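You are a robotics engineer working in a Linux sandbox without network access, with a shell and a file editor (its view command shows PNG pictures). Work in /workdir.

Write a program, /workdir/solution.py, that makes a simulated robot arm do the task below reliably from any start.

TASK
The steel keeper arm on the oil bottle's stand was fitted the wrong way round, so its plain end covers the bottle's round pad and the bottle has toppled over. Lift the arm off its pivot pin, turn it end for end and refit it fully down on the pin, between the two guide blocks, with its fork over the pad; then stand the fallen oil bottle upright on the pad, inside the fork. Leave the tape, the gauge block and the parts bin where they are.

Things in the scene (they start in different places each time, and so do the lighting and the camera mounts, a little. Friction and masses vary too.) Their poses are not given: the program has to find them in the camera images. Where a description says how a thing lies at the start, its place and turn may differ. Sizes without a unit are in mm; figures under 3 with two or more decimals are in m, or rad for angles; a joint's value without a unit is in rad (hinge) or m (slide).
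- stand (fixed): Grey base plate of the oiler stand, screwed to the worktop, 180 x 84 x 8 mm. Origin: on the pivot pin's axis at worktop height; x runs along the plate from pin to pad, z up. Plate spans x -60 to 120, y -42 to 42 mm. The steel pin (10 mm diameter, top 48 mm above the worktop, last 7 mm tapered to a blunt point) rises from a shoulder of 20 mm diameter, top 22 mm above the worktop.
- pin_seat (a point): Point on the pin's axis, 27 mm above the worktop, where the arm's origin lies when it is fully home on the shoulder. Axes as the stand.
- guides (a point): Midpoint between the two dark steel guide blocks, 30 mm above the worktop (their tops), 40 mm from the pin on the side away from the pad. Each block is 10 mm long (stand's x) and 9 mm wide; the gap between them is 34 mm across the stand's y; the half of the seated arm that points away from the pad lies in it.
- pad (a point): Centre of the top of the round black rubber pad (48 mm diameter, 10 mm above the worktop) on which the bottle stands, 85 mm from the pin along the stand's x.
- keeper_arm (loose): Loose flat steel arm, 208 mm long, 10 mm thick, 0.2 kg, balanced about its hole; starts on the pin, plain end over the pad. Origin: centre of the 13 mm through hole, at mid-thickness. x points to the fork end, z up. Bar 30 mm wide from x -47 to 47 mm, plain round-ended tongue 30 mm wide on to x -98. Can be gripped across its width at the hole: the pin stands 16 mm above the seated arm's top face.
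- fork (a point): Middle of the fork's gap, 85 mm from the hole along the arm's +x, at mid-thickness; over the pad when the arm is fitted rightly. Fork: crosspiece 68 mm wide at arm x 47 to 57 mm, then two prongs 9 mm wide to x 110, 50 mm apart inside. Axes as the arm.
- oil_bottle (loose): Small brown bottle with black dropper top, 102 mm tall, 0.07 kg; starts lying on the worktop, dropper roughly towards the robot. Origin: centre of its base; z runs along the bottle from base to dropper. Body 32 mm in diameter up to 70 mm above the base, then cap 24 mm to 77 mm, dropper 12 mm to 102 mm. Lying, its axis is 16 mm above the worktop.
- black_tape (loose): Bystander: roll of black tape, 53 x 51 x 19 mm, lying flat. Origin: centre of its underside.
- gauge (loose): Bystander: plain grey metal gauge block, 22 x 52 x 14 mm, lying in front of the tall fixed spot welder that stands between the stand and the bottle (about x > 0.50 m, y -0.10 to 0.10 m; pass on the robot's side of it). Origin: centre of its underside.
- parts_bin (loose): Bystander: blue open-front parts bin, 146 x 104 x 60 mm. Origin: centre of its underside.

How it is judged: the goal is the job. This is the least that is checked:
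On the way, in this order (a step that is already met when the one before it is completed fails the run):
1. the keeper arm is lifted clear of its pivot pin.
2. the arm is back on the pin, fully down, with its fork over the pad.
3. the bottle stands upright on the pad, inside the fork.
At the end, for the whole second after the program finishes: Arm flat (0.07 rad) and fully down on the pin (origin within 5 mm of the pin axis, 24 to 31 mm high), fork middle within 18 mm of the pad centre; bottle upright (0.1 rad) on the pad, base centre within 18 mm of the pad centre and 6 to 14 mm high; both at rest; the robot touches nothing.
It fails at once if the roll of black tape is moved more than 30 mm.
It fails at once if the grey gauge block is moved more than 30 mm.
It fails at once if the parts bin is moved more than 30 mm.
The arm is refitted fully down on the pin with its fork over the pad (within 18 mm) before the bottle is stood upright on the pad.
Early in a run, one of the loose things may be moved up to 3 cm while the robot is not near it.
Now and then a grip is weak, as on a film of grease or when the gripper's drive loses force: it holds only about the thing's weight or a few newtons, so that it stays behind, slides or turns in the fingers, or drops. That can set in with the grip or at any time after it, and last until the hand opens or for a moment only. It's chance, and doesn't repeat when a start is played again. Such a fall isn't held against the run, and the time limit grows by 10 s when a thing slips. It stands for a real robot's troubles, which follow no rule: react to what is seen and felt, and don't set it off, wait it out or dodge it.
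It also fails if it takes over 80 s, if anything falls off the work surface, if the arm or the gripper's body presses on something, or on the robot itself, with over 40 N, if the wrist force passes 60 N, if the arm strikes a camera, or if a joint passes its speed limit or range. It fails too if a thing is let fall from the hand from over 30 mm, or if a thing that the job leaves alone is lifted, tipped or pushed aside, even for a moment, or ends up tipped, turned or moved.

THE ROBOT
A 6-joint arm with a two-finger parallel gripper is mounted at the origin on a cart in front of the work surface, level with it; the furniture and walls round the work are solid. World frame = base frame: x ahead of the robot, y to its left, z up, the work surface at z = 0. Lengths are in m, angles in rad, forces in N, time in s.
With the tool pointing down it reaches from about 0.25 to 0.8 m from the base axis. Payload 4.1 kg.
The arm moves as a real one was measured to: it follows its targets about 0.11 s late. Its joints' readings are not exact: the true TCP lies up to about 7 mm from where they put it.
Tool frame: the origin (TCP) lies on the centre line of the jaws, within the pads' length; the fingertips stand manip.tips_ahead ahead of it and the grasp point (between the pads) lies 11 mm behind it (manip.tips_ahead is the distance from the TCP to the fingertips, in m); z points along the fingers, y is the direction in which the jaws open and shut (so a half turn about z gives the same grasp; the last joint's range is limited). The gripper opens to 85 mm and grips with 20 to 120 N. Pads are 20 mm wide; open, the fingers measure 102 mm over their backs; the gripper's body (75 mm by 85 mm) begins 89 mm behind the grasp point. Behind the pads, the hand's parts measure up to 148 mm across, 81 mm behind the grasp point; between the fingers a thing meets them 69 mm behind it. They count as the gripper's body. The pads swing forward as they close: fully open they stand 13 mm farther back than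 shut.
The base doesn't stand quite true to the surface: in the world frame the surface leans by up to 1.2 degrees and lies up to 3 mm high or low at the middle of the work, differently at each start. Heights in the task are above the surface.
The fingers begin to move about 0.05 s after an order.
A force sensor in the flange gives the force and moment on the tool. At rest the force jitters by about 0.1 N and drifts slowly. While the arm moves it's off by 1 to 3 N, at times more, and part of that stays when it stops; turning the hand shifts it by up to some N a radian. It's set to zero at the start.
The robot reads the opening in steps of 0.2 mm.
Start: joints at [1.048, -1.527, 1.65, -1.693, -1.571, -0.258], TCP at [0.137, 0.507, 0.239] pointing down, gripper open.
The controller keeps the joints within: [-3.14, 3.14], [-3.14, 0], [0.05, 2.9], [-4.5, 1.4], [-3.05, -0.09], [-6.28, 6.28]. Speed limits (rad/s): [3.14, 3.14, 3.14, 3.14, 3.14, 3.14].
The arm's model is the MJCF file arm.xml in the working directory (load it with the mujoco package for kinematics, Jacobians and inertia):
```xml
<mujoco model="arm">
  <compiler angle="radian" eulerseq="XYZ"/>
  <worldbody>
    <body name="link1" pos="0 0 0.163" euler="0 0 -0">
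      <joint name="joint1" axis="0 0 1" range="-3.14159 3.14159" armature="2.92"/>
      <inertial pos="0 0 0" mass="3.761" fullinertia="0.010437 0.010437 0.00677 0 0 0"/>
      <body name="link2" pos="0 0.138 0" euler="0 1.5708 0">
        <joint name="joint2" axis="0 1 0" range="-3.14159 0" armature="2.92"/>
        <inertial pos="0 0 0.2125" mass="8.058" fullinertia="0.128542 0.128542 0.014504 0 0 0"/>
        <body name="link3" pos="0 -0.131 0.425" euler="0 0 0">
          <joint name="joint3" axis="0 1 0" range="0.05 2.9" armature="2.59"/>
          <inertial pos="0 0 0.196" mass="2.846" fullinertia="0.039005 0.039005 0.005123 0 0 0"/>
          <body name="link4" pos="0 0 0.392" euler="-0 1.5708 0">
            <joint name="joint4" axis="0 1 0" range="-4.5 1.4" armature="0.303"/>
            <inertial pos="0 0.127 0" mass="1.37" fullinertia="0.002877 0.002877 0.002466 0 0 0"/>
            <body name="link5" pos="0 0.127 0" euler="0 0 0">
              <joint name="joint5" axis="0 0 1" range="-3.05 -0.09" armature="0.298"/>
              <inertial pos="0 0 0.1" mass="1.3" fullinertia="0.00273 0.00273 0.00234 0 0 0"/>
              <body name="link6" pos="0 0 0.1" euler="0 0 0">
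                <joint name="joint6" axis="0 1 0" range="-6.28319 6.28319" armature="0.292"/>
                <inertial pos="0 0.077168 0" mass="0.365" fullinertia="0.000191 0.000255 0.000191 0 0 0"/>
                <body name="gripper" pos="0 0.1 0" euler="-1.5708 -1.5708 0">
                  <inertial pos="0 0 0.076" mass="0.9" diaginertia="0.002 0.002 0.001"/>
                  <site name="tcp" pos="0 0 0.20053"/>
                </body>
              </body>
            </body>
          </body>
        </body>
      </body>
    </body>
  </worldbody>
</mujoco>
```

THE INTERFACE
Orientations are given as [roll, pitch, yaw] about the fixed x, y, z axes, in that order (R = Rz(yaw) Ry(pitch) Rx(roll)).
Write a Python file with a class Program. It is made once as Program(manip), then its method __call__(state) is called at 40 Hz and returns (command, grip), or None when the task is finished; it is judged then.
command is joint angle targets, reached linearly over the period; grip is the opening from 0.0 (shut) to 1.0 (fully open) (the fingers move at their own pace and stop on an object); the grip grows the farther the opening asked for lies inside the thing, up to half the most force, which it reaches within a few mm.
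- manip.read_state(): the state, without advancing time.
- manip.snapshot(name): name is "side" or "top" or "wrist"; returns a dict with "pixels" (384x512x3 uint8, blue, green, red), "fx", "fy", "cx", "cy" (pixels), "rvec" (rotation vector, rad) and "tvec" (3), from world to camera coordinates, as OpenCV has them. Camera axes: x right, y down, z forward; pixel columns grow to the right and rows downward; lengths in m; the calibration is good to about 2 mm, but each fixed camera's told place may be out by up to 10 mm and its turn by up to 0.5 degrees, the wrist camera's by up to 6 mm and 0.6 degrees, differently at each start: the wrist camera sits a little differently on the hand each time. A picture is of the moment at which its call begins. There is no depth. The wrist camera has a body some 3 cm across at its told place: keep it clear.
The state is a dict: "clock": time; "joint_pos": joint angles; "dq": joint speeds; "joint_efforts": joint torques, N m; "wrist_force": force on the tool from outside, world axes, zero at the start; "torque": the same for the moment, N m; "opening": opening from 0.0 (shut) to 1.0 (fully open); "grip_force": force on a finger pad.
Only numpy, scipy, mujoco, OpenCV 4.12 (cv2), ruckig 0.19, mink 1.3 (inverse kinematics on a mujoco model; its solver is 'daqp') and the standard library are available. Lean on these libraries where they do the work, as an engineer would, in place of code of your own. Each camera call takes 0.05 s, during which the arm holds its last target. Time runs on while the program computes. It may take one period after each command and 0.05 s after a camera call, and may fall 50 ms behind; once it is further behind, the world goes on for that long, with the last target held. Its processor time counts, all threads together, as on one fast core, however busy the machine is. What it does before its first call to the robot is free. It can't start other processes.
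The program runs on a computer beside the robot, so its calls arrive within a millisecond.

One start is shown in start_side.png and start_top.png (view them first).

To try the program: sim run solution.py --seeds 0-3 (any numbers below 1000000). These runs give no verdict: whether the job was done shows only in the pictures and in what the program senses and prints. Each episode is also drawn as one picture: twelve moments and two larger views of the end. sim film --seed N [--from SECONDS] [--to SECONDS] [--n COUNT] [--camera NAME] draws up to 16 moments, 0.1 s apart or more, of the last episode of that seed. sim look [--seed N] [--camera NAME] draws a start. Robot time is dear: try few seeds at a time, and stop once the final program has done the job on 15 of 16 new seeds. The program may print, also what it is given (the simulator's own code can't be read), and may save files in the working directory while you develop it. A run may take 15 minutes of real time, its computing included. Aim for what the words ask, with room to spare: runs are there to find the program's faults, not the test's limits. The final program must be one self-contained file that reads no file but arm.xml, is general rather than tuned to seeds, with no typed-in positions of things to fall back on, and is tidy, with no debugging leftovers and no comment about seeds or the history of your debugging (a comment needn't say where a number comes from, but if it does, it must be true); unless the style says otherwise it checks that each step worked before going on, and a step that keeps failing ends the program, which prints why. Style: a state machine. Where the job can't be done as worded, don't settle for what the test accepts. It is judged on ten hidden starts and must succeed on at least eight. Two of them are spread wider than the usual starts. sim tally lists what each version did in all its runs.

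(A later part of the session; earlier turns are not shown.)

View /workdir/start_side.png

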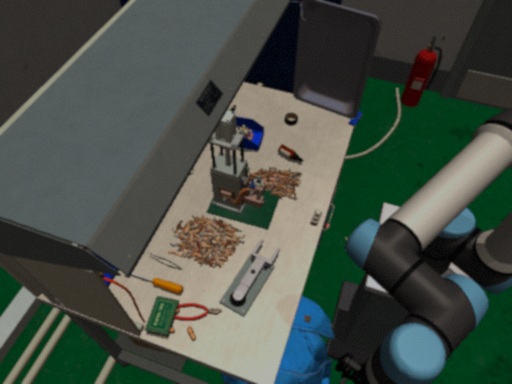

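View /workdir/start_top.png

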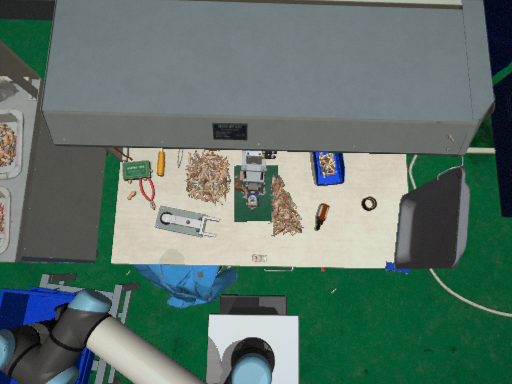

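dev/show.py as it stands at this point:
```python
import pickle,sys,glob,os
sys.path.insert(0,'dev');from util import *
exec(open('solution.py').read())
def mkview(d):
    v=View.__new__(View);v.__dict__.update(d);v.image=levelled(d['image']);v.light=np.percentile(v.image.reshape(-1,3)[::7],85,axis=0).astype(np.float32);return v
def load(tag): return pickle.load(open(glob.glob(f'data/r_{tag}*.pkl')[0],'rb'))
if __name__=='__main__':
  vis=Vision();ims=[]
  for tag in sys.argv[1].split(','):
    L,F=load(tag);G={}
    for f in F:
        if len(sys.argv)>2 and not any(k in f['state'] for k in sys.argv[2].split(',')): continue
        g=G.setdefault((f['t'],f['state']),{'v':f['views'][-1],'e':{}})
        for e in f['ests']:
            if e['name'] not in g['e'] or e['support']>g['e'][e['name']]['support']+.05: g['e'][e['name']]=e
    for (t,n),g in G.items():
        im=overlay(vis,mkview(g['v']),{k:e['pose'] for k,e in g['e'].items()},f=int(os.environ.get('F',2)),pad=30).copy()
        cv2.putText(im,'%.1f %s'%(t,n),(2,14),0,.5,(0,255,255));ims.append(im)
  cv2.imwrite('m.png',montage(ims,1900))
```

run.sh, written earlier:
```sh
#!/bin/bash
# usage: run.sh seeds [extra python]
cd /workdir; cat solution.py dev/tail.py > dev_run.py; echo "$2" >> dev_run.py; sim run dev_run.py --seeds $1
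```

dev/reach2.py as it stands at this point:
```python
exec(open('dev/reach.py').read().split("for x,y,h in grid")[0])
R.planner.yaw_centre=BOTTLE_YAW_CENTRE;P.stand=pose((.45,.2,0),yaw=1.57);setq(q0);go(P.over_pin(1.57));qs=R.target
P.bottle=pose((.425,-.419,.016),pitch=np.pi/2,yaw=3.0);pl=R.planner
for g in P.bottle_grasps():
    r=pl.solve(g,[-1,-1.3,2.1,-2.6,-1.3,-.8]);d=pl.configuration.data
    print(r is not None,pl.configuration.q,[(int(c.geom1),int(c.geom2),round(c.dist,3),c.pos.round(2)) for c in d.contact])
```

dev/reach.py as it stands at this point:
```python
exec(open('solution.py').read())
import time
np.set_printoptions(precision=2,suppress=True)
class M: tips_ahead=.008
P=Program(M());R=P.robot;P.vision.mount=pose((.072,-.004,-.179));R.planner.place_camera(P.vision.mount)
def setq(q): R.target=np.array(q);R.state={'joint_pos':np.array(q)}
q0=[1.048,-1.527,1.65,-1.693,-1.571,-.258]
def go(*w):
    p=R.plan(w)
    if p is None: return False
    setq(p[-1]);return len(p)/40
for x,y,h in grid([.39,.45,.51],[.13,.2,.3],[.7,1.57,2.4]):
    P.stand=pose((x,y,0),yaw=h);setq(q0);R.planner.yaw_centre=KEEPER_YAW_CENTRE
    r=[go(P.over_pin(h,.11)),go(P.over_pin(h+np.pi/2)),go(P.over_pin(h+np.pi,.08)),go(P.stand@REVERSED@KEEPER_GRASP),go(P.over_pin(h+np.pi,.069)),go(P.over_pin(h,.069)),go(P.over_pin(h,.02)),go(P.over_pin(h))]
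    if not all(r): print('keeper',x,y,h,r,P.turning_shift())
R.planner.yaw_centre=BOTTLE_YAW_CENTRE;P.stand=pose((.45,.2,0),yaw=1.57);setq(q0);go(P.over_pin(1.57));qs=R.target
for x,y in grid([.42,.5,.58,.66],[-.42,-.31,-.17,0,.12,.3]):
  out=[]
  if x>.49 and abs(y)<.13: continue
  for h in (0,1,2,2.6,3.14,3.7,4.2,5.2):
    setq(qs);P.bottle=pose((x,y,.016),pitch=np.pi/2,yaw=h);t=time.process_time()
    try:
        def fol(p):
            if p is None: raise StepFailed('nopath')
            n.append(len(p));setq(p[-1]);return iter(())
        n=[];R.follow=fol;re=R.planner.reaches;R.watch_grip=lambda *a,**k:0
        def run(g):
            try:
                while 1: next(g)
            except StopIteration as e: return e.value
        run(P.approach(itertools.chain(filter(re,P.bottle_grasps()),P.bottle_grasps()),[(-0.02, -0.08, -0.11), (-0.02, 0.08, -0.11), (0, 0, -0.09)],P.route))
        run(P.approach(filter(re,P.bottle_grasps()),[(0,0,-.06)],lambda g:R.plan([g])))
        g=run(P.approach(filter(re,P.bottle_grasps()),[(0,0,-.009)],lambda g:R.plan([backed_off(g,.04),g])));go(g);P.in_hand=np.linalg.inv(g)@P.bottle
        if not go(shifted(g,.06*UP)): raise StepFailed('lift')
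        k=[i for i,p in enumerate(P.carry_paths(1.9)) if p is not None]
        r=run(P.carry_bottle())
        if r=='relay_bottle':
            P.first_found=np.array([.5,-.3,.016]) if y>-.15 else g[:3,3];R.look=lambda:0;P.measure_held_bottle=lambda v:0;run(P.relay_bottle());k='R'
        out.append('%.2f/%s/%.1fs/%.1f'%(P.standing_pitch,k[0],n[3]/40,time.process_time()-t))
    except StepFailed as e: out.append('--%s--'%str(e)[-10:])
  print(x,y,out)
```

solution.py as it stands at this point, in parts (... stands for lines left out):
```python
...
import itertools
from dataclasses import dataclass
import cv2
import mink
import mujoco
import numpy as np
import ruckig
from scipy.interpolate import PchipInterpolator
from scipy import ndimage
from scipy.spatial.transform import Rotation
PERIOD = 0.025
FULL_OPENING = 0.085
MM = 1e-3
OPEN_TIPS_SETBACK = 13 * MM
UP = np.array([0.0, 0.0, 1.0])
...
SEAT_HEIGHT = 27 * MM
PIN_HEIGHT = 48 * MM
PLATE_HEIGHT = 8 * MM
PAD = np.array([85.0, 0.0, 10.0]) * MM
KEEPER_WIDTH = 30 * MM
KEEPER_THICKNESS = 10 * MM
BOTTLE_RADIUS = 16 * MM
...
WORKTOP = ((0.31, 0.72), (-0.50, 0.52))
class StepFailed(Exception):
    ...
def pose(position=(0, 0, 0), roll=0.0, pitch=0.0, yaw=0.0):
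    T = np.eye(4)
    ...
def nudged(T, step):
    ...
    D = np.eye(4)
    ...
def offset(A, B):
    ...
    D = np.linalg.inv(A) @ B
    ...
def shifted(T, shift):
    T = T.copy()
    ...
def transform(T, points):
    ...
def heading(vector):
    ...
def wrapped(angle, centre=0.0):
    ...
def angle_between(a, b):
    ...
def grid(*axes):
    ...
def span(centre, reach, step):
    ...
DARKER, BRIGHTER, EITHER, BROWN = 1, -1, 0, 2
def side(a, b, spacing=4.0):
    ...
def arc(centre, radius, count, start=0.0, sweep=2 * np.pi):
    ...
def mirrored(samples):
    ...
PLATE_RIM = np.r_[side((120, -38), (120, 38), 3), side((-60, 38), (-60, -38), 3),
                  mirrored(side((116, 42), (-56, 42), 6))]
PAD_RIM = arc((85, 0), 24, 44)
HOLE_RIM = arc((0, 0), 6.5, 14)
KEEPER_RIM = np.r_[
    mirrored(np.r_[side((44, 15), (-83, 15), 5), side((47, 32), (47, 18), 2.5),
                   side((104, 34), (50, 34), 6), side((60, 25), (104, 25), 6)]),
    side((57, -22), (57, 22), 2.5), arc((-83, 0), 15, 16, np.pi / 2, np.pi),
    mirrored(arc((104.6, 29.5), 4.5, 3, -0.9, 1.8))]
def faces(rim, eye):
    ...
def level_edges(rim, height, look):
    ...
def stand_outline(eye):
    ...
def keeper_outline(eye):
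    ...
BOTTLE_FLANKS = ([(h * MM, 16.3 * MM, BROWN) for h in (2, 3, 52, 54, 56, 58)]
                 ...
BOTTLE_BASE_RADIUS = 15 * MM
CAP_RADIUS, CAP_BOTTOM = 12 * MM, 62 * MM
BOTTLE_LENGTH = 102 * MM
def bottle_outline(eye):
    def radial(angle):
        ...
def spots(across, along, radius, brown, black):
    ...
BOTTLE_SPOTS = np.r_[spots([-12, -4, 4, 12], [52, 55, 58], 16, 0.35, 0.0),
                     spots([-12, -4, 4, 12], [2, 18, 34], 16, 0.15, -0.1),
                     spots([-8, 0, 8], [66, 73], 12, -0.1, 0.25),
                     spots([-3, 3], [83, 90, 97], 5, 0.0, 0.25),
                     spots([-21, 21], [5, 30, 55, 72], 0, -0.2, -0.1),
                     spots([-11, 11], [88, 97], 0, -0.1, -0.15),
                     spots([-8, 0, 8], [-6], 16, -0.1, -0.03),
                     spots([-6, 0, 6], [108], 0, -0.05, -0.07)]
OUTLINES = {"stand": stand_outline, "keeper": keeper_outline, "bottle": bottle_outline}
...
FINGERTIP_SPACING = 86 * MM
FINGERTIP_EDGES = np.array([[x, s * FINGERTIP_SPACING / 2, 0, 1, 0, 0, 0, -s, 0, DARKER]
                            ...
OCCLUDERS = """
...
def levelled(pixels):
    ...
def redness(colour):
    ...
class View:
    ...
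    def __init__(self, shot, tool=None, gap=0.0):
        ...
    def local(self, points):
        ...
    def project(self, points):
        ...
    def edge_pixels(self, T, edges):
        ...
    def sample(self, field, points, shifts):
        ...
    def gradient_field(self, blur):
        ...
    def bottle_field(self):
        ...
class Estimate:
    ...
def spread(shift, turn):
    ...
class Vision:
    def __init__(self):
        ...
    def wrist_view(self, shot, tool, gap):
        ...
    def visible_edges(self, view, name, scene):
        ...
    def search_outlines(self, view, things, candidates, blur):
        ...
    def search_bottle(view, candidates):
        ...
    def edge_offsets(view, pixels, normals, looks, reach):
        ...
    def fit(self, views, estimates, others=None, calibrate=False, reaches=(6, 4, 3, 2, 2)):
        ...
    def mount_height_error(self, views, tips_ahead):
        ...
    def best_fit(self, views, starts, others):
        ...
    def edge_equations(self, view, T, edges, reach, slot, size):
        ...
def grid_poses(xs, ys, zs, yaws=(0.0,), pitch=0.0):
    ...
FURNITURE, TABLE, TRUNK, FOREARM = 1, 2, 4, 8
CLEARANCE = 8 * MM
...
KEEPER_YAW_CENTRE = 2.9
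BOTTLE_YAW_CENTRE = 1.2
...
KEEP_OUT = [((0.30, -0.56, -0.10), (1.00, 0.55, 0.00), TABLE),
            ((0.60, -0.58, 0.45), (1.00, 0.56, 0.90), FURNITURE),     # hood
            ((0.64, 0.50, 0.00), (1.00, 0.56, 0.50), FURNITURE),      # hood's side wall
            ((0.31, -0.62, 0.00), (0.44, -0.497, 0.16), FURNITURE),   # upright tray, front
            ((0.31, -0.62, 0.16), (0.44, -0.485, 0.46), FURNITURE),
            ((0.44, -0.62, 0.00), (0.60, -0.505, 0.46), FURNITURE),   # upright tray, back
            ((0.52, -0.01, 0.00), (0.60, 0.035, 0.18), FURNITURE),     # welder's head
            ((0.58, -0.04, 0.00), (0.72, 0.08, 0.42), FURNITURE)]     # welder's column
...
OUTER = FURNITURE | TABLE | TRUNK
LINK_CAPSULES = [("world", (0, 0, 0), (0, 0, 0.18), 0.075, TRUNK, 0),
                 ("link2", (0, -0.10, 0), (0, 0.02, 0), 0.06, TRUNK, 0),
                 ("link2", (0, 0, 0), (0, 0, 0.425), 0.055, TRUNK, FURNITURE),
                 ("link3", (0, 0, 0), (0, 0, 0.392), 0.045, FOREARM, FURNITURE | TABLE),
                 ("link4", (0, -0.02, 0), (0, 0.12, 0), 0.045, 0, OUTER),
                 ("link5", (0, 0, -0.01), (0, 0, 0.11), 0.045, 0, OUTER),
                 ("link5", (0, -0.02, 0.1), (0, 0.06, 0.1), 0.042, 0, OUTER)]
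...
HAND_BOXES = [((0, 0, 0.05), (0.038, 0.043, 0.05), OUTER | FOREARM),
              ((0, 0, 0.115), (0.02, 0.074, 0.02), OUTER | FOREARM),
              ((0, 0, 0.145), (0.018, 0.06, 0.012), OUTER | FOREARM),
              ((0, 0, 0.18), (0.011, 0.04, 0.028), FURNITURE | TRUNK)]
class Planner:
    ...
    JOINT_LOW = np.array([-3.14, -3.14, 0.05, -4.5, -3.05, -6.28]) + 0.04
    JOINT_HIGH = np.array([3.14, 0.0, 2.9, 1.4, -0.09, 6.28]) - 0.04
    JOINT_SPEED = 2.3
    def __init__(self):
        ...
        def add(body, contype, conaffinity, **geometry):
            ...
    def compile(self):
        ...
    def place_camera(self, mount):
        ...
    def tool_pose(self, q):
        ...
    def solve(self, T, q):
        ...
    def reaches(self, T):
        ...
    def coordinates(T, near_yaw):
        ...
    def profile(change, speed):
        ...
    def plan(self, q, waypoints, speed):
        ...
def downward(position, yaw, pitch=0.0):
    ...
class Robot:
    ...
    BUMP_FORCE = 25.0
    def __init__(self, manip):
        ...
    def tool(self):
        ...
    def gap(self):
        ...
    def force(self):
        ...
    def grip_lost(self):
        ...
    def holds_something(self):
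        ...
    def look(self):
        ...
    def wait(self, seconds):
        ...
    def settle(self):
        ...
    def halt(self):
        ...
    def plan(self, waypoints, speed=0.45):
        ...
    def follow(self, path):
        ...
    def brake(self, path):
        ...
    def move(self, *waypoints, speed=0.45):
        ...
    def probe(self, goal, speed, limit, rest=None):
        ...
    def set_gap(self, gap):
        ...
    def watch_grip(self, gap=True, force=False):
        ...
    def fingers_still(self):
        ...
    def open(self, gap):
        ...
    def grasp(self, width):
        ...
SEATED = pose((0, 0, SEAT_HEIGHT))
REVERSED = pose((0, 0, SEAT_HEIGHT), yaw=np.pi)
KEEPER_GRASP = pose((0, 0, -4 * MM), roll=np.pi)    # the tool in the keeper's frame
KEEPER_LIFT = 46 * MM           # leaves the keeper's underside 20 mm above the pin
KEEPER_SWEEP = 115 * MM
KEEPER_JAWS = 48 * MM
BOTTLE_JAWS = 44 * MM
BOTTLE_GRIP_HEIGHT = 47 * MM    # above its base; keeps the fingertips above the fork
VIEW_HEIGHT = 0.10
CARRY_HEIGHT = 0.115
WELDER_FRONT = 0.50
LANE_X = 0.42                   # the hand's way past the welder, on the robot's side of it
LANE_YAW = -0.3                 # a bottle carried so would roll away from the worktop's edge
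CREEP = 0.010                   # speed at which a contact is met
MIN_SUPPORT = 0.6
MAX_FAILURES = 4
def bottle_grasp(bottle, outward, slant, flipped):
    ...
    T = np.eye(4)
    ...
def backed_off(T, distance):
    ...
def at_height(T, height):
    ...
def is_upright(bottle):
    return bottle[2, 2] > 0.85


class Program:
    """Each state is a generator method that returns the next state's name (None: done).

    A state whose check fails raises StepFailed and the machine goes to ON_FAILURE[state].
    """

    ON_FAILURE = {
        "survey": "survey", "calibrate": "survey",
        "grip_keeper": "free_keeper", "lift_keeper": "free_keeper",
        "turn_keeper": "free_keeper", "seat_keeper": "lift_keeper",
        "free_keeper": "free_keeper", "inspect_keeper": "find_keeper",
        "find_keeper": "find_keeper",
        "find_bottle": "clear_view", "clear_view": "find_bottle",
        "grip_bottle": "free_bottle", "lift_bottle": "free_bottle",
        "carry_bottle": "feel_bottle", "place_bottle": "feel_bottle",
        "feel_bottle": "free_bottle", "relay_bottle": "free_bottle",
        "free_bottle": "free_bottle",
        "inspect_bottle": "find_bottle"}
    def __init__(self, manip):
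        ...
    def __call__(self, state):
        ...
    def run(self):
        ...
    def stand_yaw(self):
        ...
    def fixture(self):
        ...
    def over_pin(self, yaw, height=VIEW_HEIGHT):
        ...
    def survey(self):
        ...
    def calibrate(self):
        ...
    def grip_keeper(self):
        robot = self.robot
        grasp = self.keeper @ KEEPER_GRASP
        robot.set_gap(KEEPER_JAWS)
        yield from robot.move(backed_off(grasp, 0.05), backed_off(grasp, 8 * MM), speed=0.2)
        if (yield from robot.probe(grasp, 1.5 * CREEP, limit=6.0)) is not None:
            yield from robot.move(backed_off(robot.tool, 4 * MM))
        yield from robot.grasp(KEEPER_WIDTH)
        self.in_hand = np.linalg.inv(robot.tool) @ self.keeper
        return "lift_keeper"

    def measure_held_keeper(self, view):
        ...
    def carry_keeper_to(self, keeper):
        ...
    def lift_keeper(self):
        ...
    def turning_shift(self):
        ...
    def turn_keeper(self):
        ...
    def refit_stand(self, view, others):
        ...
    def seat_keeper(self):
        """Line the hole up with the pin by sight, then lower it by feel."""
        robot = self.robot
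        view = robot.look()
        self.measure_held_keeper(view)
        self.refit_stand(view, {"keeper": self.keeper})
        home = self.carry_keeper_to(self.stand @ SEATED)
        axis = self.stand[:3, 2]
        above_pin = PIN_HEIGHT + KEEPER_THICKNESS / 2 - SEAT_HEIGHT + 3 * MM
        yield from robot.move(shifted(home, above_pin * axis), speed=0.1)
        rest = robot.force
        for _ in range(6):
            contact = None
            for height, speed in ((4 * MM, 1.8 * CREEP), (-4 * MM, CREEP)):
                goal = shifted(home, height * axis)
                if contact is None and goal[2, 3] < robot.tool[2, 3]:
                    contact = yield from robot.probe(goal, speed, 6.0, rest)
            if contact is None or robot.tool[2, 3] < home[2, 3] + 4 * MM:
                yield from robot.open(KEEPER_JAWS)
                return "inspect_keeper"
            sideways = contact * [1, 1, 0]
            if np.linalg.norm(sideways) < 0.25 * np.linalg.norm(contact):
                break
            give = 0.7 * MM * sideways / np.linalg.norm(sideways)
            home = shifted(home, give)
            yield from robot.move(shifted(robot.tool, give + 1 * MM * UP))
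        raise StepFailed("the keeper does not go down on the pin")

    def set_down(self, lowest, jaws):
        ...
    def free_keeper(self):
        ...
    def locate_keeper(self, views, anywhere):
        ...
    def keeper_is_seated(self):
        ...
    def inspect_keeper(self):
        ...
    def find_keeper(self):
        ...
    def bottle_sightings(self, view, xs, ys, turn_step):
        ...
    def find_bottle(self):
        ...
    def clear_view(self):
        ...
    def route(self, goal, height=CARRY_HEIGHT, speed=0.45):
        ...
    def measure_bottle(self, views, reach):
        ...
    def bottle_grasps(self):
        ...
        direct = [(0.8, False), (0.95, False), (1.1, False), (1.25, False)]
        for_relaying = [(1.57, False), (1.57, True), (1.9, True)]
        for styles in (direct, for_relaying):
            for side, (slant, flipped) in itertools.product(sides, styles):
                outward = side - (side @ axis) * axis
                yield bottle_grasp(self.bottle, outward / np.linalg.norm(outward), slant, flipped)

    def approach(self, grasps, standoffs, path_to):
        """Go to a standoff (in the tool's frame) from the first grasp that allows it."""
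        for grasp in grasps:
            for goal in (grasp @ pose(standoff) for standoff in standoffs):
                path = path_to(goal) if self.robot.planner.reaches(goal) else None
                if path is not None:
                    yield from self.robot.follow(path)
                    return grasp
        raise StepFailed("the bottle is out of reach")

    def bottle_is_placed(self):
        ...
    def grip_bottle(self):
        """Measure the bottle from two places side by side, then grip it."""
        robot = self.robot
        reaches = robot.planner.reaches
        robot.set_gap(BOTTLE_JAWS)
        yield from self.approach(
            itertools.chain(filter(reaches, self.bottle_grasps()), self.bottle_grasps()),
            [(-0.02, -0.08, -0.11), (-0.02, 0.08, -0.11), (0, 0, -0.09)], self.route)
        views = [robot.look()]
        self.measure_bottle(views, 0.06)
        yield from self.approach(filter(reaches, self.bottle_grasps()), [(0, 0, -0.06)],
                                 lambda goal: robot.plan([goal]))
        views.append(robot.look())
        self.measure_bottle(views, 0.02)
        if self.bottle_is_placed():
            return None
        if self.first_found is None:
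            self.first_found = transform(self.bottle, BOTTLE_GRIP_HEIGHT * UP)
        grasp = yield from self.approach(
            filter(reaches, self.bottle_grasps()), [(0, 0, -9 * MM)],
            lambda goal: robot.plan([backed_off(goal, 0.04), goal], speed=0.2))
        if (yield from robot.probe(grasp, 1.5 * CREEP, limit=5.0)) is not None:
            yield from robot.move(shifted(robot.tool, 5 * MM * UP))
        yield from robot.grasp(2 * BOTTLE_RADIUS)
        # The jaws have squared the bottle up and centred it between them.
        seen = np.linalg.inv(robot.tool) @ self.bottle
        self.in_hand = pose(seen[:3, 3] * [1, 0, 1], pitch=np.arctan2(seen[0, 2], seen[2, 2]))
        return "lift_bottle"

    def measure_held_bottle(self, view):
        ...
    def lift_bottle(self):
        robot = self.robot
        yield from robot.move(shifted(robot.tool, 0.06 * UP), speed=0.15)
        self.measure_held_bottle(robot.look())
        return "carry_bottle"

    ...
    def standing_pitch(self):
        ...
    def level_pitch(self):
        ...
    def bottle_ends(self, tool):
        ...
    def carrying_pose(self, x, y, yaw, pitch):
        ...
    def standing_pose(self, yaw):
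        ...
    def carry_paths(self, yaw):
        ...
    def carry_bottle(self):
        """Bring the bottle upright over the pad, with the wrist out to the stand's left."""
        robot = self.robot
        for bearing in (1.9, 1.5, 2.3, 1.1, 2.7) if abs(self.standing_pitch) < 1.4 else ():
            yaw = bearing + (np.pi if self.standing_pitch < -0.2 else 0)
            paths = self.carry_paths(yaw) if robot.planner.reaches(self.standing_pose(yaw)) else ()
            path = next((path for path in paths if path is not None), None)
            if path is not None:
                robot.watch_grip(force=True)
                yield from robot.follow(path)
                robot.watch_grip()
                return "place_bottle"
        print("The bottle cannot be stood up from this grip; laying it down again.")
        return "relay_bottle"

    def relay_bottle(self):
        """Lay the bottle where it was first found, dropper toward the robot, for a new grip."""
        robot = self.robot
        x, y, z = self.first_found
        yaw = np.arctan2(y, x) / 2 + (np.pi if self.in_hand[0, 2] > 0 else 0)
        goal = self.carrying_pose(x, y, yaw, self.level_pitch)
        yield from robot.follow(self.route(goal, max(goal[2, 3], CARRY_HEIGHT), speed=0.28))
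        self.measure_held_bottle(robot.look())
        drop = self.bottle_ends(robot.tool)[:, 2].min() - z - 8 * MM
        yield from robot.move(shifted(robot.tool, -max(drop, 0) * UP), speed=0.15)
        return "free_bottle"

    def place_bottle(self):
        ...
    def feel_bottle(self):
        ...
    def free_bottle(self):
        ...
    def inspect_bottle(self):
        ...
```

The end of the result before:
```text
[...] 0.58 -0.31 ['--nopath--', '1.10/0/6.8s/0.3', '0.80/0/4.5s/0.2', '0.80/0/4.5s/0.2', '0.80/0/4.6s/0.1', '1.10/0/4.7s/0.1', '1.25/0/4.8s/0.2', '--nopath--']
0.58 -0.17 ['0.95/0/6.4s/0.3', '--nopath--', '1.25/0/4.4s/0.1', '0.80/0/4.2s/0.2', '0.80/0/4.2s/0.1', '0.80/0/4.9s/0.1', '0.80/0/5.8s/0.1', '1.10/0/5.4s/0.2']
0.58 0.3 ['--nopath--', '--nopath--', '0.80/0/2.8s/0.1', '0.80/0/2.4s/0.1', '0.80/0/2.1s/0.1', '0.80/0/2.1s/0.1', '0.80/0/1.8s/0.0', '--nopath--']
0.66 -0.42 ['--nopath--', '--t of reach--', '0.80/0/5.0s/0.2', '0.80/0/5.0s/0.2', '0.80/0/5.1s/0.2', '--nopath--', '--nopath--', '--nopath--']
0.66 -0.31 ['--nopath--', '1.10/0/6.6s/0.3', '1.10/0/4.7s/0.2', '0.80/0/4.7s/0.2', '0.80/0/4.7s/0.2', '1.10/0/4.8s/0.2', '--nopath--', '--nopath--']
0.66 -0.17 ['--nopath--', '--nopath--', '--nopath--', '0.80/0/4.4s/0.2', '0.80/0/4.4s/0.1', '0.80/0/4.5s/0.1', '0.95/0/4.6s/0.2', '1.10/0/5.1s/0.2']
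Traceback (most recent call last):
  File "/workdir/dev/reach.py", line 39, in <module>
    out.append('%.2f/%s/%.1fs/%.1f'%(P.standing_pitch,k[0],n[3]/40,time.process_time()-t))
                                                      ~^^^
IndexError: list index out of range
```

```bash
cd /workdir; python - <<'E'
s=open('solution.py').read()
def rep(a,b):
    global s
    assert s.count(a)==1,(a,s.count(a)); s=s.replace(a,b)
rep('''            paths = self.carry_paths(yaw) if robot.planner.reaches(self.standing_pose(yaw)) else ()
            path = next((path for path in paths if path is not None), None)
            if path is not None:
                robot.watch_grip(force=True)
                yield from robot.follow(path)
''','''            if not robot.planner.reaches(self.standing_pose(yaw)):
                continue
            paths = [path for path in self.carry_paths(yaw) if path is not None]
            if paths:
                # Pass over a path that had to be slowed for running close to a singularity.
                path = min(paths, key=lambda path: max(len(path) * PERIOD, 5.3))
                robot.watch_grip(force=True)
                yield from robot.follow(path)
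''')
rep('''        reaches = robot.planner.reaches
''','''        usable = self.can_lift_from
''')
s=s.replace("filter(reaches, ","filter(usable, ")
rep('''    def approach(''','''    def can_lift_from(self, grasp):
        return all(map(self.robot.planner.reaches, (grasp, shifted(grasp, BOTTLE_LIFT * UP))))

    def approach(''')
rep("shifted(robot.tool, 0.06 * UP), speed=0.15","shifted(robot.tool, BOTTLE_LIFT * UP), speed=0.15")
rep("VIEW_HEIGHT = 0.10\n","BOTTLE_LIFT = 60 * MM\nVIEW_HEIGHT = 0.10\n")
rep('''        yield from robot.follow(self.route(goal, max(goal[2, 3], CARRY_HEIGHT), speed=0.28))''','''        height = max(goal[2, 3], self.carrying_pose(x, y, yaw, 0.0)[2, 3])
        yield from robot.follow(self.route(goal, height, speed=0.28))''')
open('solution.py','w').write(s)
s=open('dev/reach.py').read().replace("re=R.planner.reaches","re=P.can_lift_from").replace("n[3]/40","n[-1 if len(n)<4 else 3]/40").replace("k[0],","(k or '-')[0],").replace("np.array([.5,-.3,.016]) if y>-.15 else g[:3,3]","np.array([.55,-.3,.016]) if not 2<h<4 or y>-.15 else g[:3,3]")
open('dev/reach.py','w').write(s)
E
python dev/reach.py | grep -v laying;  dev/run.sh 9 "INJECT=drops(('carry_bottle',1.3,.35))" | grep -v 'fit \|height'; dev/run.sh 8 "INJECT=drops(('carry_bottle',2.6,.35))" | grep -v 'fit \|height'
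```

```text
keeper 0.51 0.13 2.4 [1.8, 1.325, False, False, False, 1.325, 0.6, 0.725] [-0.01  0.03  0.  ]
0.42 -0.42 ['--nopath--', '0.80/3/3.5s/0.1', '0.80/0/4.8s/0.2', '0.80/0/4.9s/0.2', '--t of reach--', '--t of reach--', '--t of reach--', '--t of reach--']
0.42 -0.31 ['0.80/3/4.0s/0.5', '0.95/0/3.7s/0.3', '0.80/0/4.4s/0.2', '0.95/0/4.5s/0.2', '0.80/0/4.6s/0.3', '0.80/0/5.1s/0.2', '1.25/0/4.8s/0.2', '1.57/R/1.7s/0.1']
0.42 -0.17 ['0.80/0/3.7s/0.5', '1.25/0/4.7s/0.3', '0.80/0/4.3s/0.3', '1.10/0/4.2s/0.3', '0.95/0/4.2s/0.3', '0.80/0/3.0s/0.3', '0.80/0/2.9s/0.2', '0.95/0/2.9s/0.2']
0.42 0.0 ['1.57/R/2.5s/0.1', '-1.90/R/1.9s/0.1', '0.80/0/3.5s/0.2', '0.95/0/3.4s/0.2', '1.25/0/3.4s/0.2', '0.95/0/2.2s/0.2', '0.80/1/2.1s/0.2', '0.80/0/5.8s/0.2']
0.42 0.12 ['1.25/3/2.8s/0.1', '0.80/3/2.7s/0.1', '0.80/0/3.5s/0.2', '0.80/0/2.9s/0.2', '1.10/0/3.0s/0.2', '1.10/0/3.9s/0.2', '0.80/1/2.1s/0.2', '1.25/0/4.4s/0.2']
0.42 0.3 ['0.80/0/2.4s/0.2', '0.80/0/2.9s/0.1', '0.80/0/3.1s/0.1', '0.80/0/2.5s/0.1', '0.80/0/2.1s/0.1', '0.95/0/1.9s/0.1', '0.80/0/1.8s/0.1', '1.10/0/1.7s/0.1']
0.5 -0.42 ['--nopath--', '0.80/R/4.7s/0.4', '0.80/0/4.8s/0.2', '0.80/0/4.8s/0.2', '--nopath--', '--nopath--', '-1.90/R/1.2s/0.2', '--nopath--']
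0.5 -0.31 ['--nopath--', '1.10/0/4.0s/0.4', '0.80/0/4.4s/0.2', '0.80/0/4.5s/0.2', '0.80/0/4.5s/0.2', '1.10/0/4.6s/0.2', '1.25/0/4.7s/0.2', '1.57/R/1.7s/0.1']
0.5 -0.17 ['0.80/0/6.2s/0.4', '1.57/R/2.7s/0.2', '0.80/0/4.3s/0.2', '0.80/0/4.1s/0.2', '0.80/0/4.1s/0.2', '0.80/0/3.0s/0.2', '0.80/0/2.9s/0.3', '1.10/0/3.9s/0.3']
0.5 0.3 ['--nopath--', '1.25/0/3.0s/0.1', '0.80/0/2.9s/0.1', '0.80/0/2.4s/0.1', '0.80/0/2.1s/0.1', '0.80/0/2.1s/0.1', '0.80/0/1.8s/0.1', '1.25/0/2.0s/0.1']
0.58 -0.42 ['-1.57/R/2.0s/0.6', '--nopath--', '0.80/0/4.8s/0.2', '0.80/0/4.9s/0.2', '1.25/0/5.0s/0.2', '--t of reach--', '-1.90/R/1.2s/0.2', '--nopath--']
0.58 -0.31 ['1.57/R/2.2s/0.4', '1.10/0/6.8s/0.3', '0.80/0/4.5s/0.2', '0.80/0/4.5s/0.2', '0.80/0/4.6s/0.2', '1.10/0/4.7s/0.2', '1.25/0/4.8s/0.2', '1.57/R/1.7s/0.2']
0.58 -0.17 ['0.95/0/5.7s/0.4', '1.57/R/2.7s/0.2', '1.25/0/4.4s/0.2', '0.80/0/4.2s/0.2', '0.80/0/4.2s/0.2', '0.80/0/4.9s/0.2', '0.80/0/3.0s/0.2', '1.10/0/5.2s/0.3']
0.58 0.3 ['--nopath--', '-1.57/R/3.3s/0.2', '0.80/0/2.8s/0.1', '0.80/0/2.4s/0.1', '0.80/0/2.1s/0.1', '0.80/0/2.1s/0.1', '0.80/0/1.8s/0.1', '-1.90/R/3.8s/0.1']
0.66 -0.42 ['-1.57/R/2.0s/0.3', '--t of reach--', '0.80/0/5.0s/0.2', '0.80/0/5.0s/0.2', '0.80/0/5.1s/0.2', '--nopath--', '-1.90/R/1.2s/0.2', '--nopath--']
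0.66 -0.31 ['1.57/R/2.2s/0.3', '1.10/0/6.6s/0.3', '1.10/0/4.7s/0.2', '0.80/0/4.7s/0.2', '0.80/0/4.7s/0.2', '1.10/0/4.8s/0.2', '1.57/R/1.2s/0.2', '1.57/R/1.7s/0.2']
0.66 -0.17 ['--nopath--', '-1.90/R/1.5s/0.1', '1.57/R/1.1s/0.1', '0.80/0/4.4s/0.2', '0.80/0/4.4s/0.2', '0.80/0/4.5s/0.2', '0.95/0/4.6s/0.2', '1.10/0/5.1s/0.3']
0.66 0.3 ['--nopath--', '--nopath--', '0.80/-/3.1s/0.1', '0.80/0/2.4s/0.1', '0.80/0/2.1s/0.1', '0.80/0/2.1s/0.1', '1.25/R/3.2s/0.1', '-1.90/R/4.0s/0.1']
seed 9: ran (46.83 s, 3.08 s of it while the program computed)
  peaks (forces smoothed over 0.04 s; joint_speed as a share of its limit): {'wrist_N': 11.63, 'joint_speed': 0.69}
  printed:
    tag 2267576_2518
    0.0 survey gap 84.9 gf 0
    1.0 calibrate gap 84.9 gf 0
    6.1 grip_keeper gap 84.9 gf 0 [ 0.417  0.165  0.002 -0.28   0.96  -0.001  0.002  0.002  1.   ]
    8.2 lift_keeper gap 26.0 gf 61
         best keeper #0 of [0.68 0.7  0.58] d0=[-0.4  0.5 -0. ] [-0. -0. -0.]
    9.1 turn_keeper gap 26.0 gf 60
    11.5 seat_keeper gap 26.0 gf 60
         best keeper #0 of [0.68 0.61 0.63] d0=[-0.1  0.1 -0.2] [-0.  0. -0.]
         contact [-2.5 -0.4  8.8] short of goal 5.1
    14.8 inspect_keeper gap 48.1 gf 0
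    15.9 find_bottle gap 48.1 gf 0
    16.3 grip_bottle gap 48.1 gf 0
         best bottle #0 of [0.88] d0=[-4.5  8.3  3.4] [ 0.09  0.   -0.  ]
         best bottle #0 of [0.84] d0=[-5.  -0.5  0.7] [ 0.02 -0.   -0.  ]
    22.8 lift_bottle gap 27.6 gf 61 [ 0.431 -0.383  0.021 -0.003  0.002 -1.    -0.904  0.428  0.004]
         best bottle #0 of [1.   0.55 0.97 0.52 0.97] d0=[-1.2 -0.1  0.6] [-0.    0.01 -0.  ]
    23.7 carry_bottle gap 27.6 gf 61
    25.5 s: carry_bottle failed: the grip gave way
    25.5 feel_bottle gap 18.9 gf 0
    25.8 free_bottle gap 0.0 gf 0
    27.5 find_bottle gap 43.9 gf 0
    28.4 s: find_bottle failed: no camera shows the bottle
    28.4 clear_view gap 43.9 gf 0
    30.2 find_bottle gap 43.9 gf 0
    30.9 grip_bottle gap 43.9 gf 0
         best bottle #0 of [0.91 0.93 0.89 0.5 ] d0=[-0.3 -7.  -1.4] [-0.1 -0.   0. ]
         best bottle #0 of [0.83 0.84 0.81 0.3 ] d0=[-4.9  2.7  0.1] [ 0.06 -0.01  0.  ]
    36.3 lift_bottle gap 27.2 gf 61 [ 0.429 -0.037  0.021 -0.012 -0.002 -1.    -0.987 -0.16   0.012]
         best bottle #0 of [1.   1.   1.   0.82 0.94] d0=[-0.2 -0.2 -0.7] [ 0. -0.  0.]
    37.2 carry_bottle gap 27.2 gf 60
    41.1 place_bottle gap 27.2 gf 60
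         best bottle #0 of [0.94 0.94 0.74 0.88 0.67] d0=[ 0.2 -0.1 -0.2] [ 0. -0.  0.]
         contact [-1.7 -0.3  6.6] short of goal 8.0
    44.3 inspect_bottle gap 43.9 gf 0
         best bottle #0 of [0.98 0.98] d0=[-1.2  0.  -0.3] [-0.01 -0.   -0.  ]
    Done after 45.5 s.
    bottle scores [0.81, 0.38, 0.91, 0.3, 0.95, 0.39, 0.86, 0.53, 0.38, 0.46, 0.39, 0.7, 0.37, 0.62, 0.4, 0.89, 0.32, 0.83, 0.39, 0.82, 0.75, 0.75]
    final bottle [-1.2081  0.0458 -0.2877] [-0.0082 -0.0033  1.    ] keeper [-0.0006 -0.0019  0.0005  0.0007  0.0025  0.005 ]
seed 9 drawn, picture: /workdir/pics/film_16_9.png
1 run
seed 8: ran (43.09 s, 1.99 s of it while the program computed)
  peaks (forces smoothed over 0.04 s; joint_speed as a share of its limit): {'wrist_N': 9.64, 'joint_speed': 0.7}
  printed:
    tag 2268536_2540
    0.0 survey gap 84.9 gf 0
    0.7 calibrate gap 84.9 gf 0
    5.5 grip_keeper gap 84.9 gf 0 [ 0.424  0.248  0.002 -0.287  0.958  0.002  0.002 -0.002  1.   ]
    7.6 lift_keeper gap 26.0 gf 61
         best keeper #0 of [0.92 0.93 0.93] d0=[ 0.   0.7 -0.2] [ 0. -0.  0.]
    8.6 turn_keeper gap 26.0 gf 61
    11.0 seat_keeper gap 26.0 gf 61
         best keeper #0 of [0.84 0.75 0.72] d0=[-0.1 -0.   0.1] [-0.   -0.   -0.01]
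         contact [-2.1  0.7  9.6] short of goal 5.0
    14.3 inspect_keeper gap 48.1 gf 0
    15.4 find_bottle gap 48.1 gf 0
    15.9 grip_bottle gap 48.1 gf 0
         best bottle #0 of [0.84] d0=[-4.2  0.3  1. ] [-0.01  0.   -0.  ]
         best bottle #0 of [0.89] d0=[-2.8  0.1  1.5] [-0.01  0.   -0.  ]
    22.4 lift_bottle gap 27.4 gf 61 [ 0.552 -0.254  0.019  0.004 -0.002 -1.    -0.881  0.473 -0.004]
         best bottle #0 of [0.95 0.95 0.55 0.92 0.55] d0=[-0.9 -0.2  0.1] [ 0.    0.01 -0.  ]
    23.3 carry_bottle gap 27.4 gf 61
    26.5 s: carry_bottle failed: the grip gave way
    26.6 feel_bottle gap 3.9 gf 0
    26.8 free_bottle gap 0.0 gf 0
    28.3 find_bottle gap 43.9 gf 0
    29.0 grip_bottle gap 43.9 gf 0
         best bottle #0 of [0.81 0.79 0.72 0.53] d0=[-1.8 -1.9 -2. ] [-0.04  0.    0.  ]
         best bottle #0 of [0.71 0.76 0.68 0.23] d0=[0.  0.9 0.2] [0.04 0.   0.  ]
    33.9 lift_bottle gap 27.6 gf 61 [ 0.539  0.281  0.016  0.002  0.    -1.    -0.983 -0.181 -0.002]
         best bottle #0 of [1.   1.   0.97 0.54 1.  ] d0=[-2.1 -0.2 -1.4] [ 0.    0.02 -0.  ]
    34.8 carry_bottle gap 27.6 gf 61
    37.3 place_bottle gap 27.6 gf 61
         best bottle #0 of [1. 1. 1. 1. 1.] d0=[-0.5 -0.1 -0.2] [-0.    0.01 -0.  ]
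         contact [-0.5 -0.7  6.2] short of goal 7.9
    40.5 inspect_bottle gap 43.9 gf 0
         best bottle #0 of [0.84 0.86] d0=[0.4 1.  0. ] [-0.01 -0.   -0.  ]
    Done after 41.7 s.
    bottle scores [0.77, 0.37, 0.95, 0.39, 0.95, 0.36, 0.88, 0.6, 0.4, 0.79, 0.39, 0.95, 0.38, 0.95, 0.34, 0.86, 0.84, 0.92]
    final bottle [0.4081 1.0376 0.0163] [-0.0063 -0.0052  1.    ] keeper [-0.0001 -0.0015  0.001   0.0002  0.      0.0021]
seed 8 drawn, picture: /workdir/pics/film_17_8.png
1 run
```

```bash
cd /workdir; sim film --seed 9 --from 24.6 --to 38 --n 16 --camera wrist; F=2 python dev/show.py 2267576_2518,2268536_2540 grip_b
```

View /workdir/pics/part_4_9.png

View /workdir/m.png

```text
picture: /workdir/pics/part_4_9.png
```

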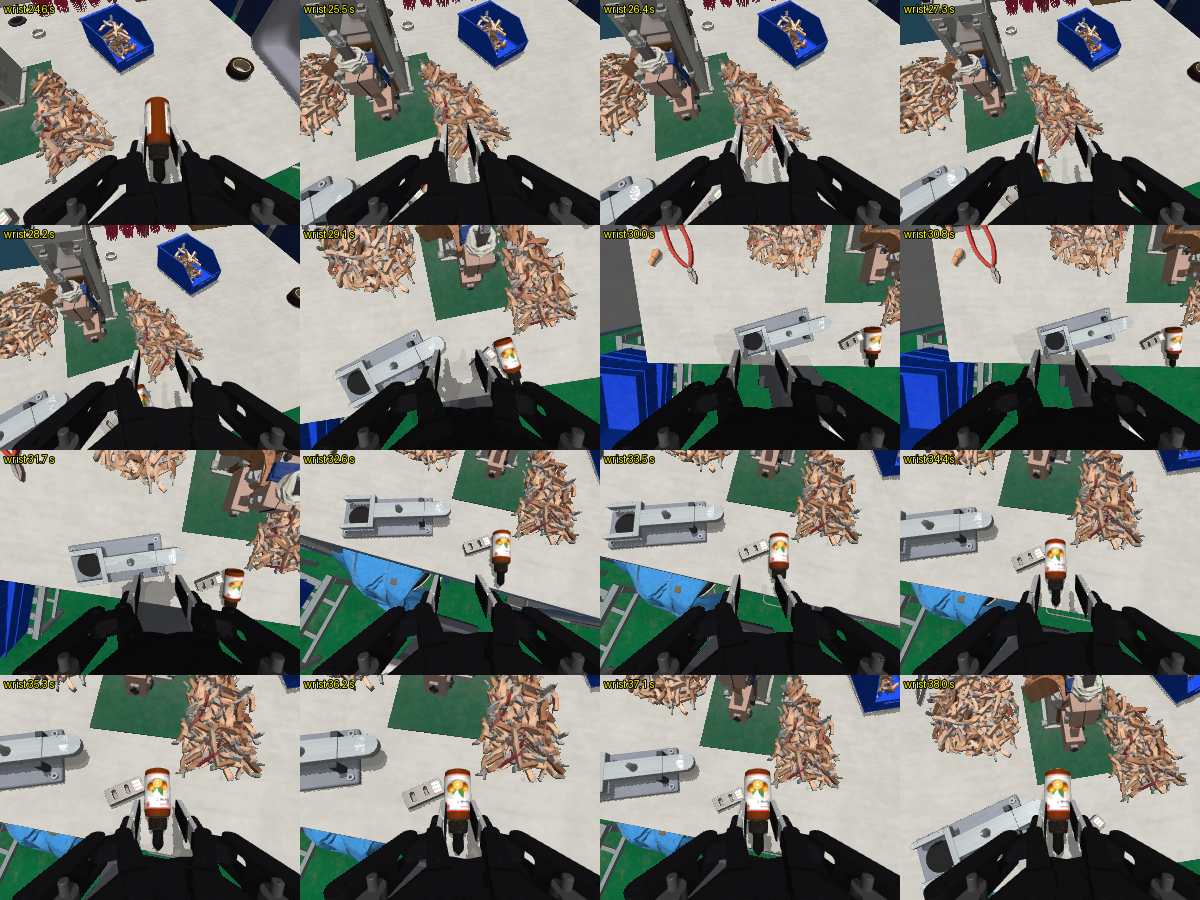

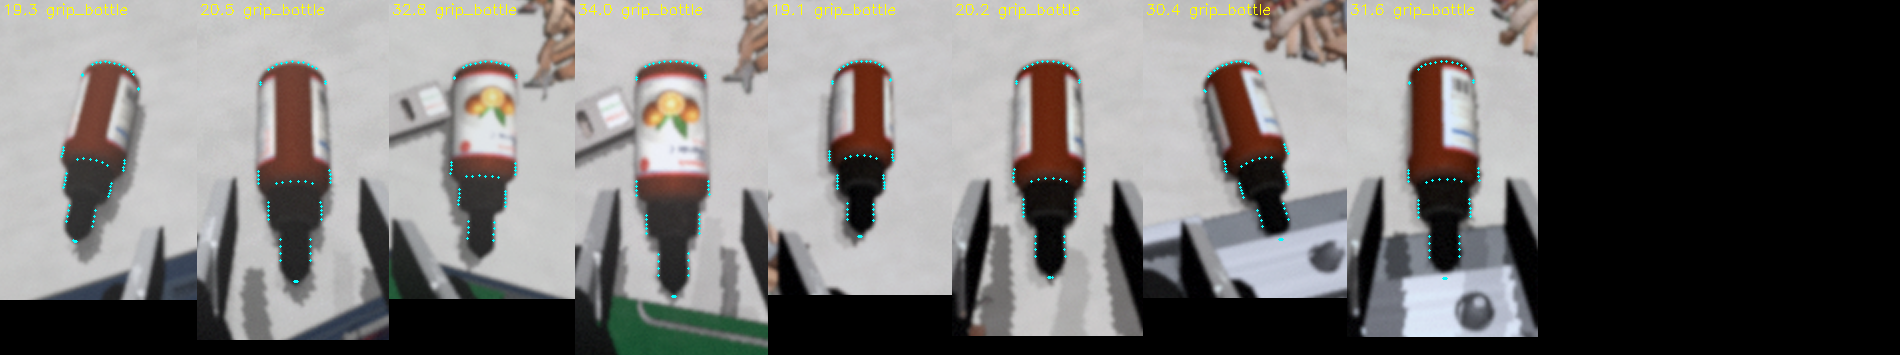

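```bash
cd /workdir; python - <<'E'
s=open('solution.py').read()
def rep(a,b):
    global s
    assert s.count(a)==1,(a,s.count(a)); s=s.replace(a,b)
rep('''        if self.first_found is None:
            self.first_found = transform(self.bottle, BOTTLE_GRIP_HEIGHT * UP)
        grasp = yield from self.approach(
            filter(usable, self.bottle_grasps()), [(0, 0, -9 * MM)],
            lambda goal: robot.plan([backed_off(goal, 0.04), goal], speed=0.2))
        if (yield from robot.probe(grasp, 1.5 * CREEP, limit=5.0)) is not None:
            yield from robot.move(shifted(robot.tool, 5 * MM * UP))
''','''        # A dropped bottle may lie against taller things, so feel the way from farther out.
        felt = 0.022 if self.first_found is None else 0.04
        if self.first_found is None:
            self.first_found = transform(self.bottle, BOTTLE_GRIP_HEIGHT * UP)
        grasp = yield from self.approach(
            filter(usable, self.bottle_grasps()), [(0, 0, -felt)],
            lambda goal: robot.plan([backed_off(goal, 0.02), goal], speed=0.2))
        if (yield from robot.probe(grasp, 2 * CREEP, limit=5.0)) is not None:
            yield from robot.move(shifted(robot.tool, 3 * MM * UP))
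''')
rep("((4 * MM, 1.8 * CREEP)","((6 * MM, 1.8 * CREEP)")
rep("home[2, 3] + 4 * MM","home[2, 3] + 5.5 * MM")
rep('''        yield from robot.move(backed_off(grasp, 0.05), backed_off(grasp, 8 * MM), speed=0.2)
''','''        # Off the pin, the keeper may lie beside the pin or a guide: feel the way past those.
        on_pin = np.linalg.norm(offset(self.stand @ SEATED, self.keeper)[:3]) < 4 * MM
        felt = 0.012 if on_pin else 0.04
        yield from robot.move(backed_off(grasp, 0.055), backed_off(grasp, felt), speed=0.2)
''')
rep("robot.probe(grasp, 1.5 * CREEP, limit=6.0)","robot.probe(grasp, 1.8 * CREEP, limit=6.0)")
rep("backed_off(robot.tool, 4 * MM)","backed_off(robot.tool, 3 * MM)")
open('solution.py','w').write(s)
E
dev/run.sh 10 "INJECT=drops(('turn_keeper',1.7,.35))
_ts=_P.turning_shift
_P.turning_shift=lambda s: np.array([-.012,.018,0]) if s.n['turn_keeper']==1 else _ts(s)
_g=_P.bottle_grasps
_P.bottle_grasps=lambda s: itertools.islice(_g(s),0 if 'relay_bottle' in s.n else 12,None)" | grep -v 'fit \|height'; dev/run.sh 11 "INJECT=drops(('turn_keeper',2.7,.35),('carry_bottle',3.9,.35))
_ts=_P.turning_shift
_P.turning_shift=lambda s: np.array([.02,.012,0]) if s.n['turn_keeper']==1 else _ts(s)" | grep -v 'fit \|height'
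```

```text
seed 10: ran (55.96 s, 2.81 s of it while the program computed)
  peaks (forces smoothed over 0.04 s; joint_speed as a share of its limit): {'wrist_N': 14.39, 'joint_speed': 0.67}
  printed:
    tag 2269756_2620
    0.0 survey gap 84.9 gf 0
    1.1 calibrate gap 84.9 gf 0
    6.1 grip_keeper gap 84.9 gf 0 [ 0.461  0.161  0.006  0.393  0.92   0.004  0.    -0.005  1.   ]
    8.5 lift_keeper gap 26.0 gf 61
         best keeper #0 of [0.88 0.86 0.86] d0=[0.1 0.3 0. ] [-0. -0.  0.]
    9.4 turn_keeper gap 26.0 gf 60
    12.2 s: turn_keeper failed: the grip gave way
    12.2 free_keeper gap 0.0 gf 0
    13.0 inspect_keeper gap 48.1 gf 0
    13.9 s: inspect_keeper failed: the keeper is not seen seated with its fork over the pad
    14.0 find_keeper gap 48.1 gf 0
         best keeper #0 of [0.2  0.24] d0=[-0.9  0.7  2.1] [ 0. -0.  0.]
         best keeper #0 of [0.93 0.93 0.94 0.32 0.29 0.29] d0=[-0.2  0.1  0. ] [ 0.   -0.01 -0.  ]
    15.3 grip_keeper gap 84.9 gf 0 [ 0.461  0.161  0.006  0.393  0.92   0.004  0.    -0.005  1.   ]
         contact [-1.   0.1  6.6] short of goal 2.9
    20.5 lift_keeper gap 25.2 gf 60
         best keeper #0 of [0.87 0.86 0.6 ] d0=[ 0.8 -0.4 -0.3] [0. 0. 0.]
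    21.6 turn_keeper gap 25.2 gf 60
    22.8 seat_keeper gap 25.2 gf 60
         best keeper #0 of [0.84 0.87 0.87] d0=[-0.  -0.  -0.4] [-0.  0. -0.]
         contact [-1.2 -0.   6.9] short of goal 6.9
    26.0 inspect_keeper gap 48.1 gf 0
    27.1 find_bottle gap 48.1 gf 0
    27.5 grip_bottle gap 48.1 gf 0
         best bottle #0 of [0.98] d0=[-1.4  1.2 -0.1] [ 0.02 -0.    0.  ]
         best bottle #0 of [0.94] d0=[-4.5  1.6  0.4] [ 0.02 -0.   -0.  ]
    33.4 lift_bottle gap 27.8 gf 60 [ 0.472 -0.295  0.021 -0.002  0.001 -1.    -0.906  0.424  0.002]
         best bottle #0 of [1.   0.85 1.   1.   0.94] d0=[0.2 0.1 0. ] [0.   0.01 0.  ]
    34.3 carry_bottle gap 27.8 gf 59
    The bottle cannot be stood up from this grip; laying it down again.
    34.3 relay_bottle gap 27.8 gf 59
         best bottle #0 of [1.   0.81 1.   1.   0.94] d0=[ 0.1 -0.   0.1] [-0.    0.01  0.  ]
    36.0 free_bottle gap 27.8 gf 59
    38.3 find_bottle gap 43.9 gf 0
    38.8 grip_bottle gap 43.9 gf 0
         best bottle #0 of [0.94 0.86 0.84 0.32] d0=[-3.4 -2.4  1.6] [-0.04 -0.    0.  ]
         best bottle #0 of [0.97 0.96 0.95 0.3 ] d0=[-2.3 -1.5 -0.4] [-0.04  0.01  0.  ]
    44.9 lift_bottle gap 27.6 gf 61 [ 0.474 -0.29   0.018  0.007 -0.002 -1.    -0.955  0.298 -0.007]
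         best bottle #0 of [1.   1.   1.   0.55 0.35] d0=[-0.9 -0.1  0. ] [-0.01  0.01  0.  ]
    45.8 carry_bottle gap 27.6 gf 61
    50.2 place_bottle gap 27.6 gf 61
         best bottle #0 of [1. 1. 1. 1. 1.] d0=[ 0.1 -0.1 -0.1] [-0.   -0.01  0.  ]
         contact [-0.   0.7  5.3] short of goal 7.8
    53.4 inspect_bottle gap 43.9 gf 0
         best bottle #0 of [0.81 0.81] d0=[ 0.1  1.2 -0.4] [0. 0. 0.]
    Done after 54.6 s.
    bottle scores [0.87, 0.39, 0.95, 0.36, 0.89, 0.63, 0.91, 0.91, 0.44, 0.37, 0.75, 0.54, 0.93, 0.27, 0.95, 0.36, 0.88, 0.87, 0.9]
    final bottle [ 0.0516  1.1817 -0.4319] [ 0.0028 -0.0043  1.    ] keeper [-0.0002 -0.0017  0.0003 -0.0003  0.0006 -0.0065]
seed 10 drawn, picture: /workdir/pics/film_18_10.png
1 run
seed 11: ran (59.25 s, 3.0 s of it while the program computed)
  peaks (forces smoothed over 0.04 s; joint_speed as a share of its limit): {'wrist_N': 21.08, 'joint_speed': 0.69}
  printed:
    tag 2270844_2642
    0.0 survey gap 84.9 gf 0
    1.3 calibrate gap 84.9 gf 0
    6.2 grip_keeper gap 84.9 gf 0 [ 0.453  0.222 -0.002  0.514  0.858  0.    -0.001  0.     1.   ]
    8.4 lift_keeper gap 26.0 gf 61
         best keeper #0 of [0.83 0.83 0.83] d0=[-0.1  0.6  0.1] [ 0. -0. -0.]
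    9.4 turn_keeper gap 26.0 gf 60
    13.0 s: turn_keeper failed: the grip gave way
    13.1 free_keeper gap 0.0 gf 0
    13.9 inspect_keeper gap 48.1 gf 0
    14.7 s: inspect_keeper failed: the keeper is not seen seated with its fork over the pad
    14.8 find_keeper gap 48.1 gf 0
         best keeper #0 of [0.26 0.24] d0=[ 1.9  1.4 -6. ] [ 0.    0.01 -0.01]
         best keeper #0 of [0.81 0.8  0.8  0.34 0.8  0.32] d0=[0.  0.4 1. ] [ 0.02  0.   -0.  ]
    16.1 grip_keeper gap 84.9 gf 0 [ 0.453  0.222 -0.002  0.514  0.858  0.    -0.001  0.     1.   ]
         contact [-2.9 -2.3 16.9] short of goal 6.7
    21.1 lift_keeper gap 25.0 gf 61
         best keeper #0 of [0.78 0.81 0.8 ] d0=[ 0.1 -0.3  0.2] [-0.   -0.   -0.01]
    22.2 turn_keeper gap 25.0 gf 60
    23.1 seat_keeper gap 25.0 gf 60
         best keeper #0 of [0.84 0.83 0.83] d0=[ 0.4 -0.  -0.3] [-0.  0. -0.]
         contact [-1.  -1.6  8.4] short of goal 4.7
    26.5 inspect_keeper gap 48.1 gf 0
    27.6 find_bottle gap 48.1 gf 0
    28.1 grip_bottle gap 48.1 gf 0
         best bottle #0 of [0.94] d0=[-1.7  4.2 -1.8] [ 0.05  0.   -0.  ]
         best bottle #0 of [0.75] d0=[-6.2  2.1  1.5] [0.04 0.   0.  ]
    34.8 lift_bottle gap 26.8 gf 62 [ 0.59  -0.306  0.022  0.001  0.    -1.    -0.985 -0.174 -0.001]
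         best bottle #0 of [0.9  0.55 0.76 0.95 0.95] d0=[ 0.6 -0.5 -1.2] [-0. -0.  0.]
    35.7 carry_bottle gap 26.8 gf 62
    40.1 s: carry_bottle failed: the grip gave way
    40.1 feel_bottle gap 11.4 gf 0
    40.4 free_bottle gap 0.0 gf 0
    41.9 find_bottle gap 43.9 gf 0
    42.5 grip_bottle gap 43.9 gf 0
         best bottle #0 of [0.91 0.89 0.51 0.47] d0=[ 2.1 -0.4 -2.7] [-0.02  0.   -0.  ]
         best bottle #0 of [0.77 0.78 0.37 0.25] d0=[ 1.7 -2.  -1. ] [-0.02  0.01 -0.  ]
         contact [-5.1  2.5  5. ] short of goal 1.0
    50.0 lift_bottle gap 26.8 gf 62 [ 0.556  0.339  0.014  0.012 -0.006 -1.    -0.888  0.459 -0.013]
         best bottle #0 of [1.   0.85 0.55 0.55 0.55] d0=[-0.1 -0.1 -1.1] [ 0.    0.01 -0.  ]
    50.9 carry_bottle gap 26.8 gf 62
    53.5 place_bottle gap 26.8 gf 62
         best bottle #0 of [1.   0.52 0.52 0.55 0.88] d0=[ 0.2  0.1 -0.3] [0.   0.01 0.  ]
         contact [-1.4 -0.4  3.8] short of goal 8.0
    56.7 inspect_bottle gap 43.9 gf 0
         best bottle #0 of [0.85 0.8 ] d0=[-0.5  1.  -0.1] [-0.   -0.01  0.  ]
    Done after 57.9 s.
    bottle scores [0.76, 0.4, 0.94, 0.32, 0.95, 0.37, 0.9, 0.64, 0.41, 0.88, 0.5, 0.94, 0.37, 0.93, 0.33, 0.89, 0.87, 0.9]
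    final bottle [-0.5016  0.9682 -0.0755] [-0.0102 -0.0055  0.9999] keeper [ 0.0007 -0.0019 -0.0001  0.0004 -0.0001  0.0044]
seed 11 drawn, picture: /workdir/pics/film_19_11.png
1 run
```

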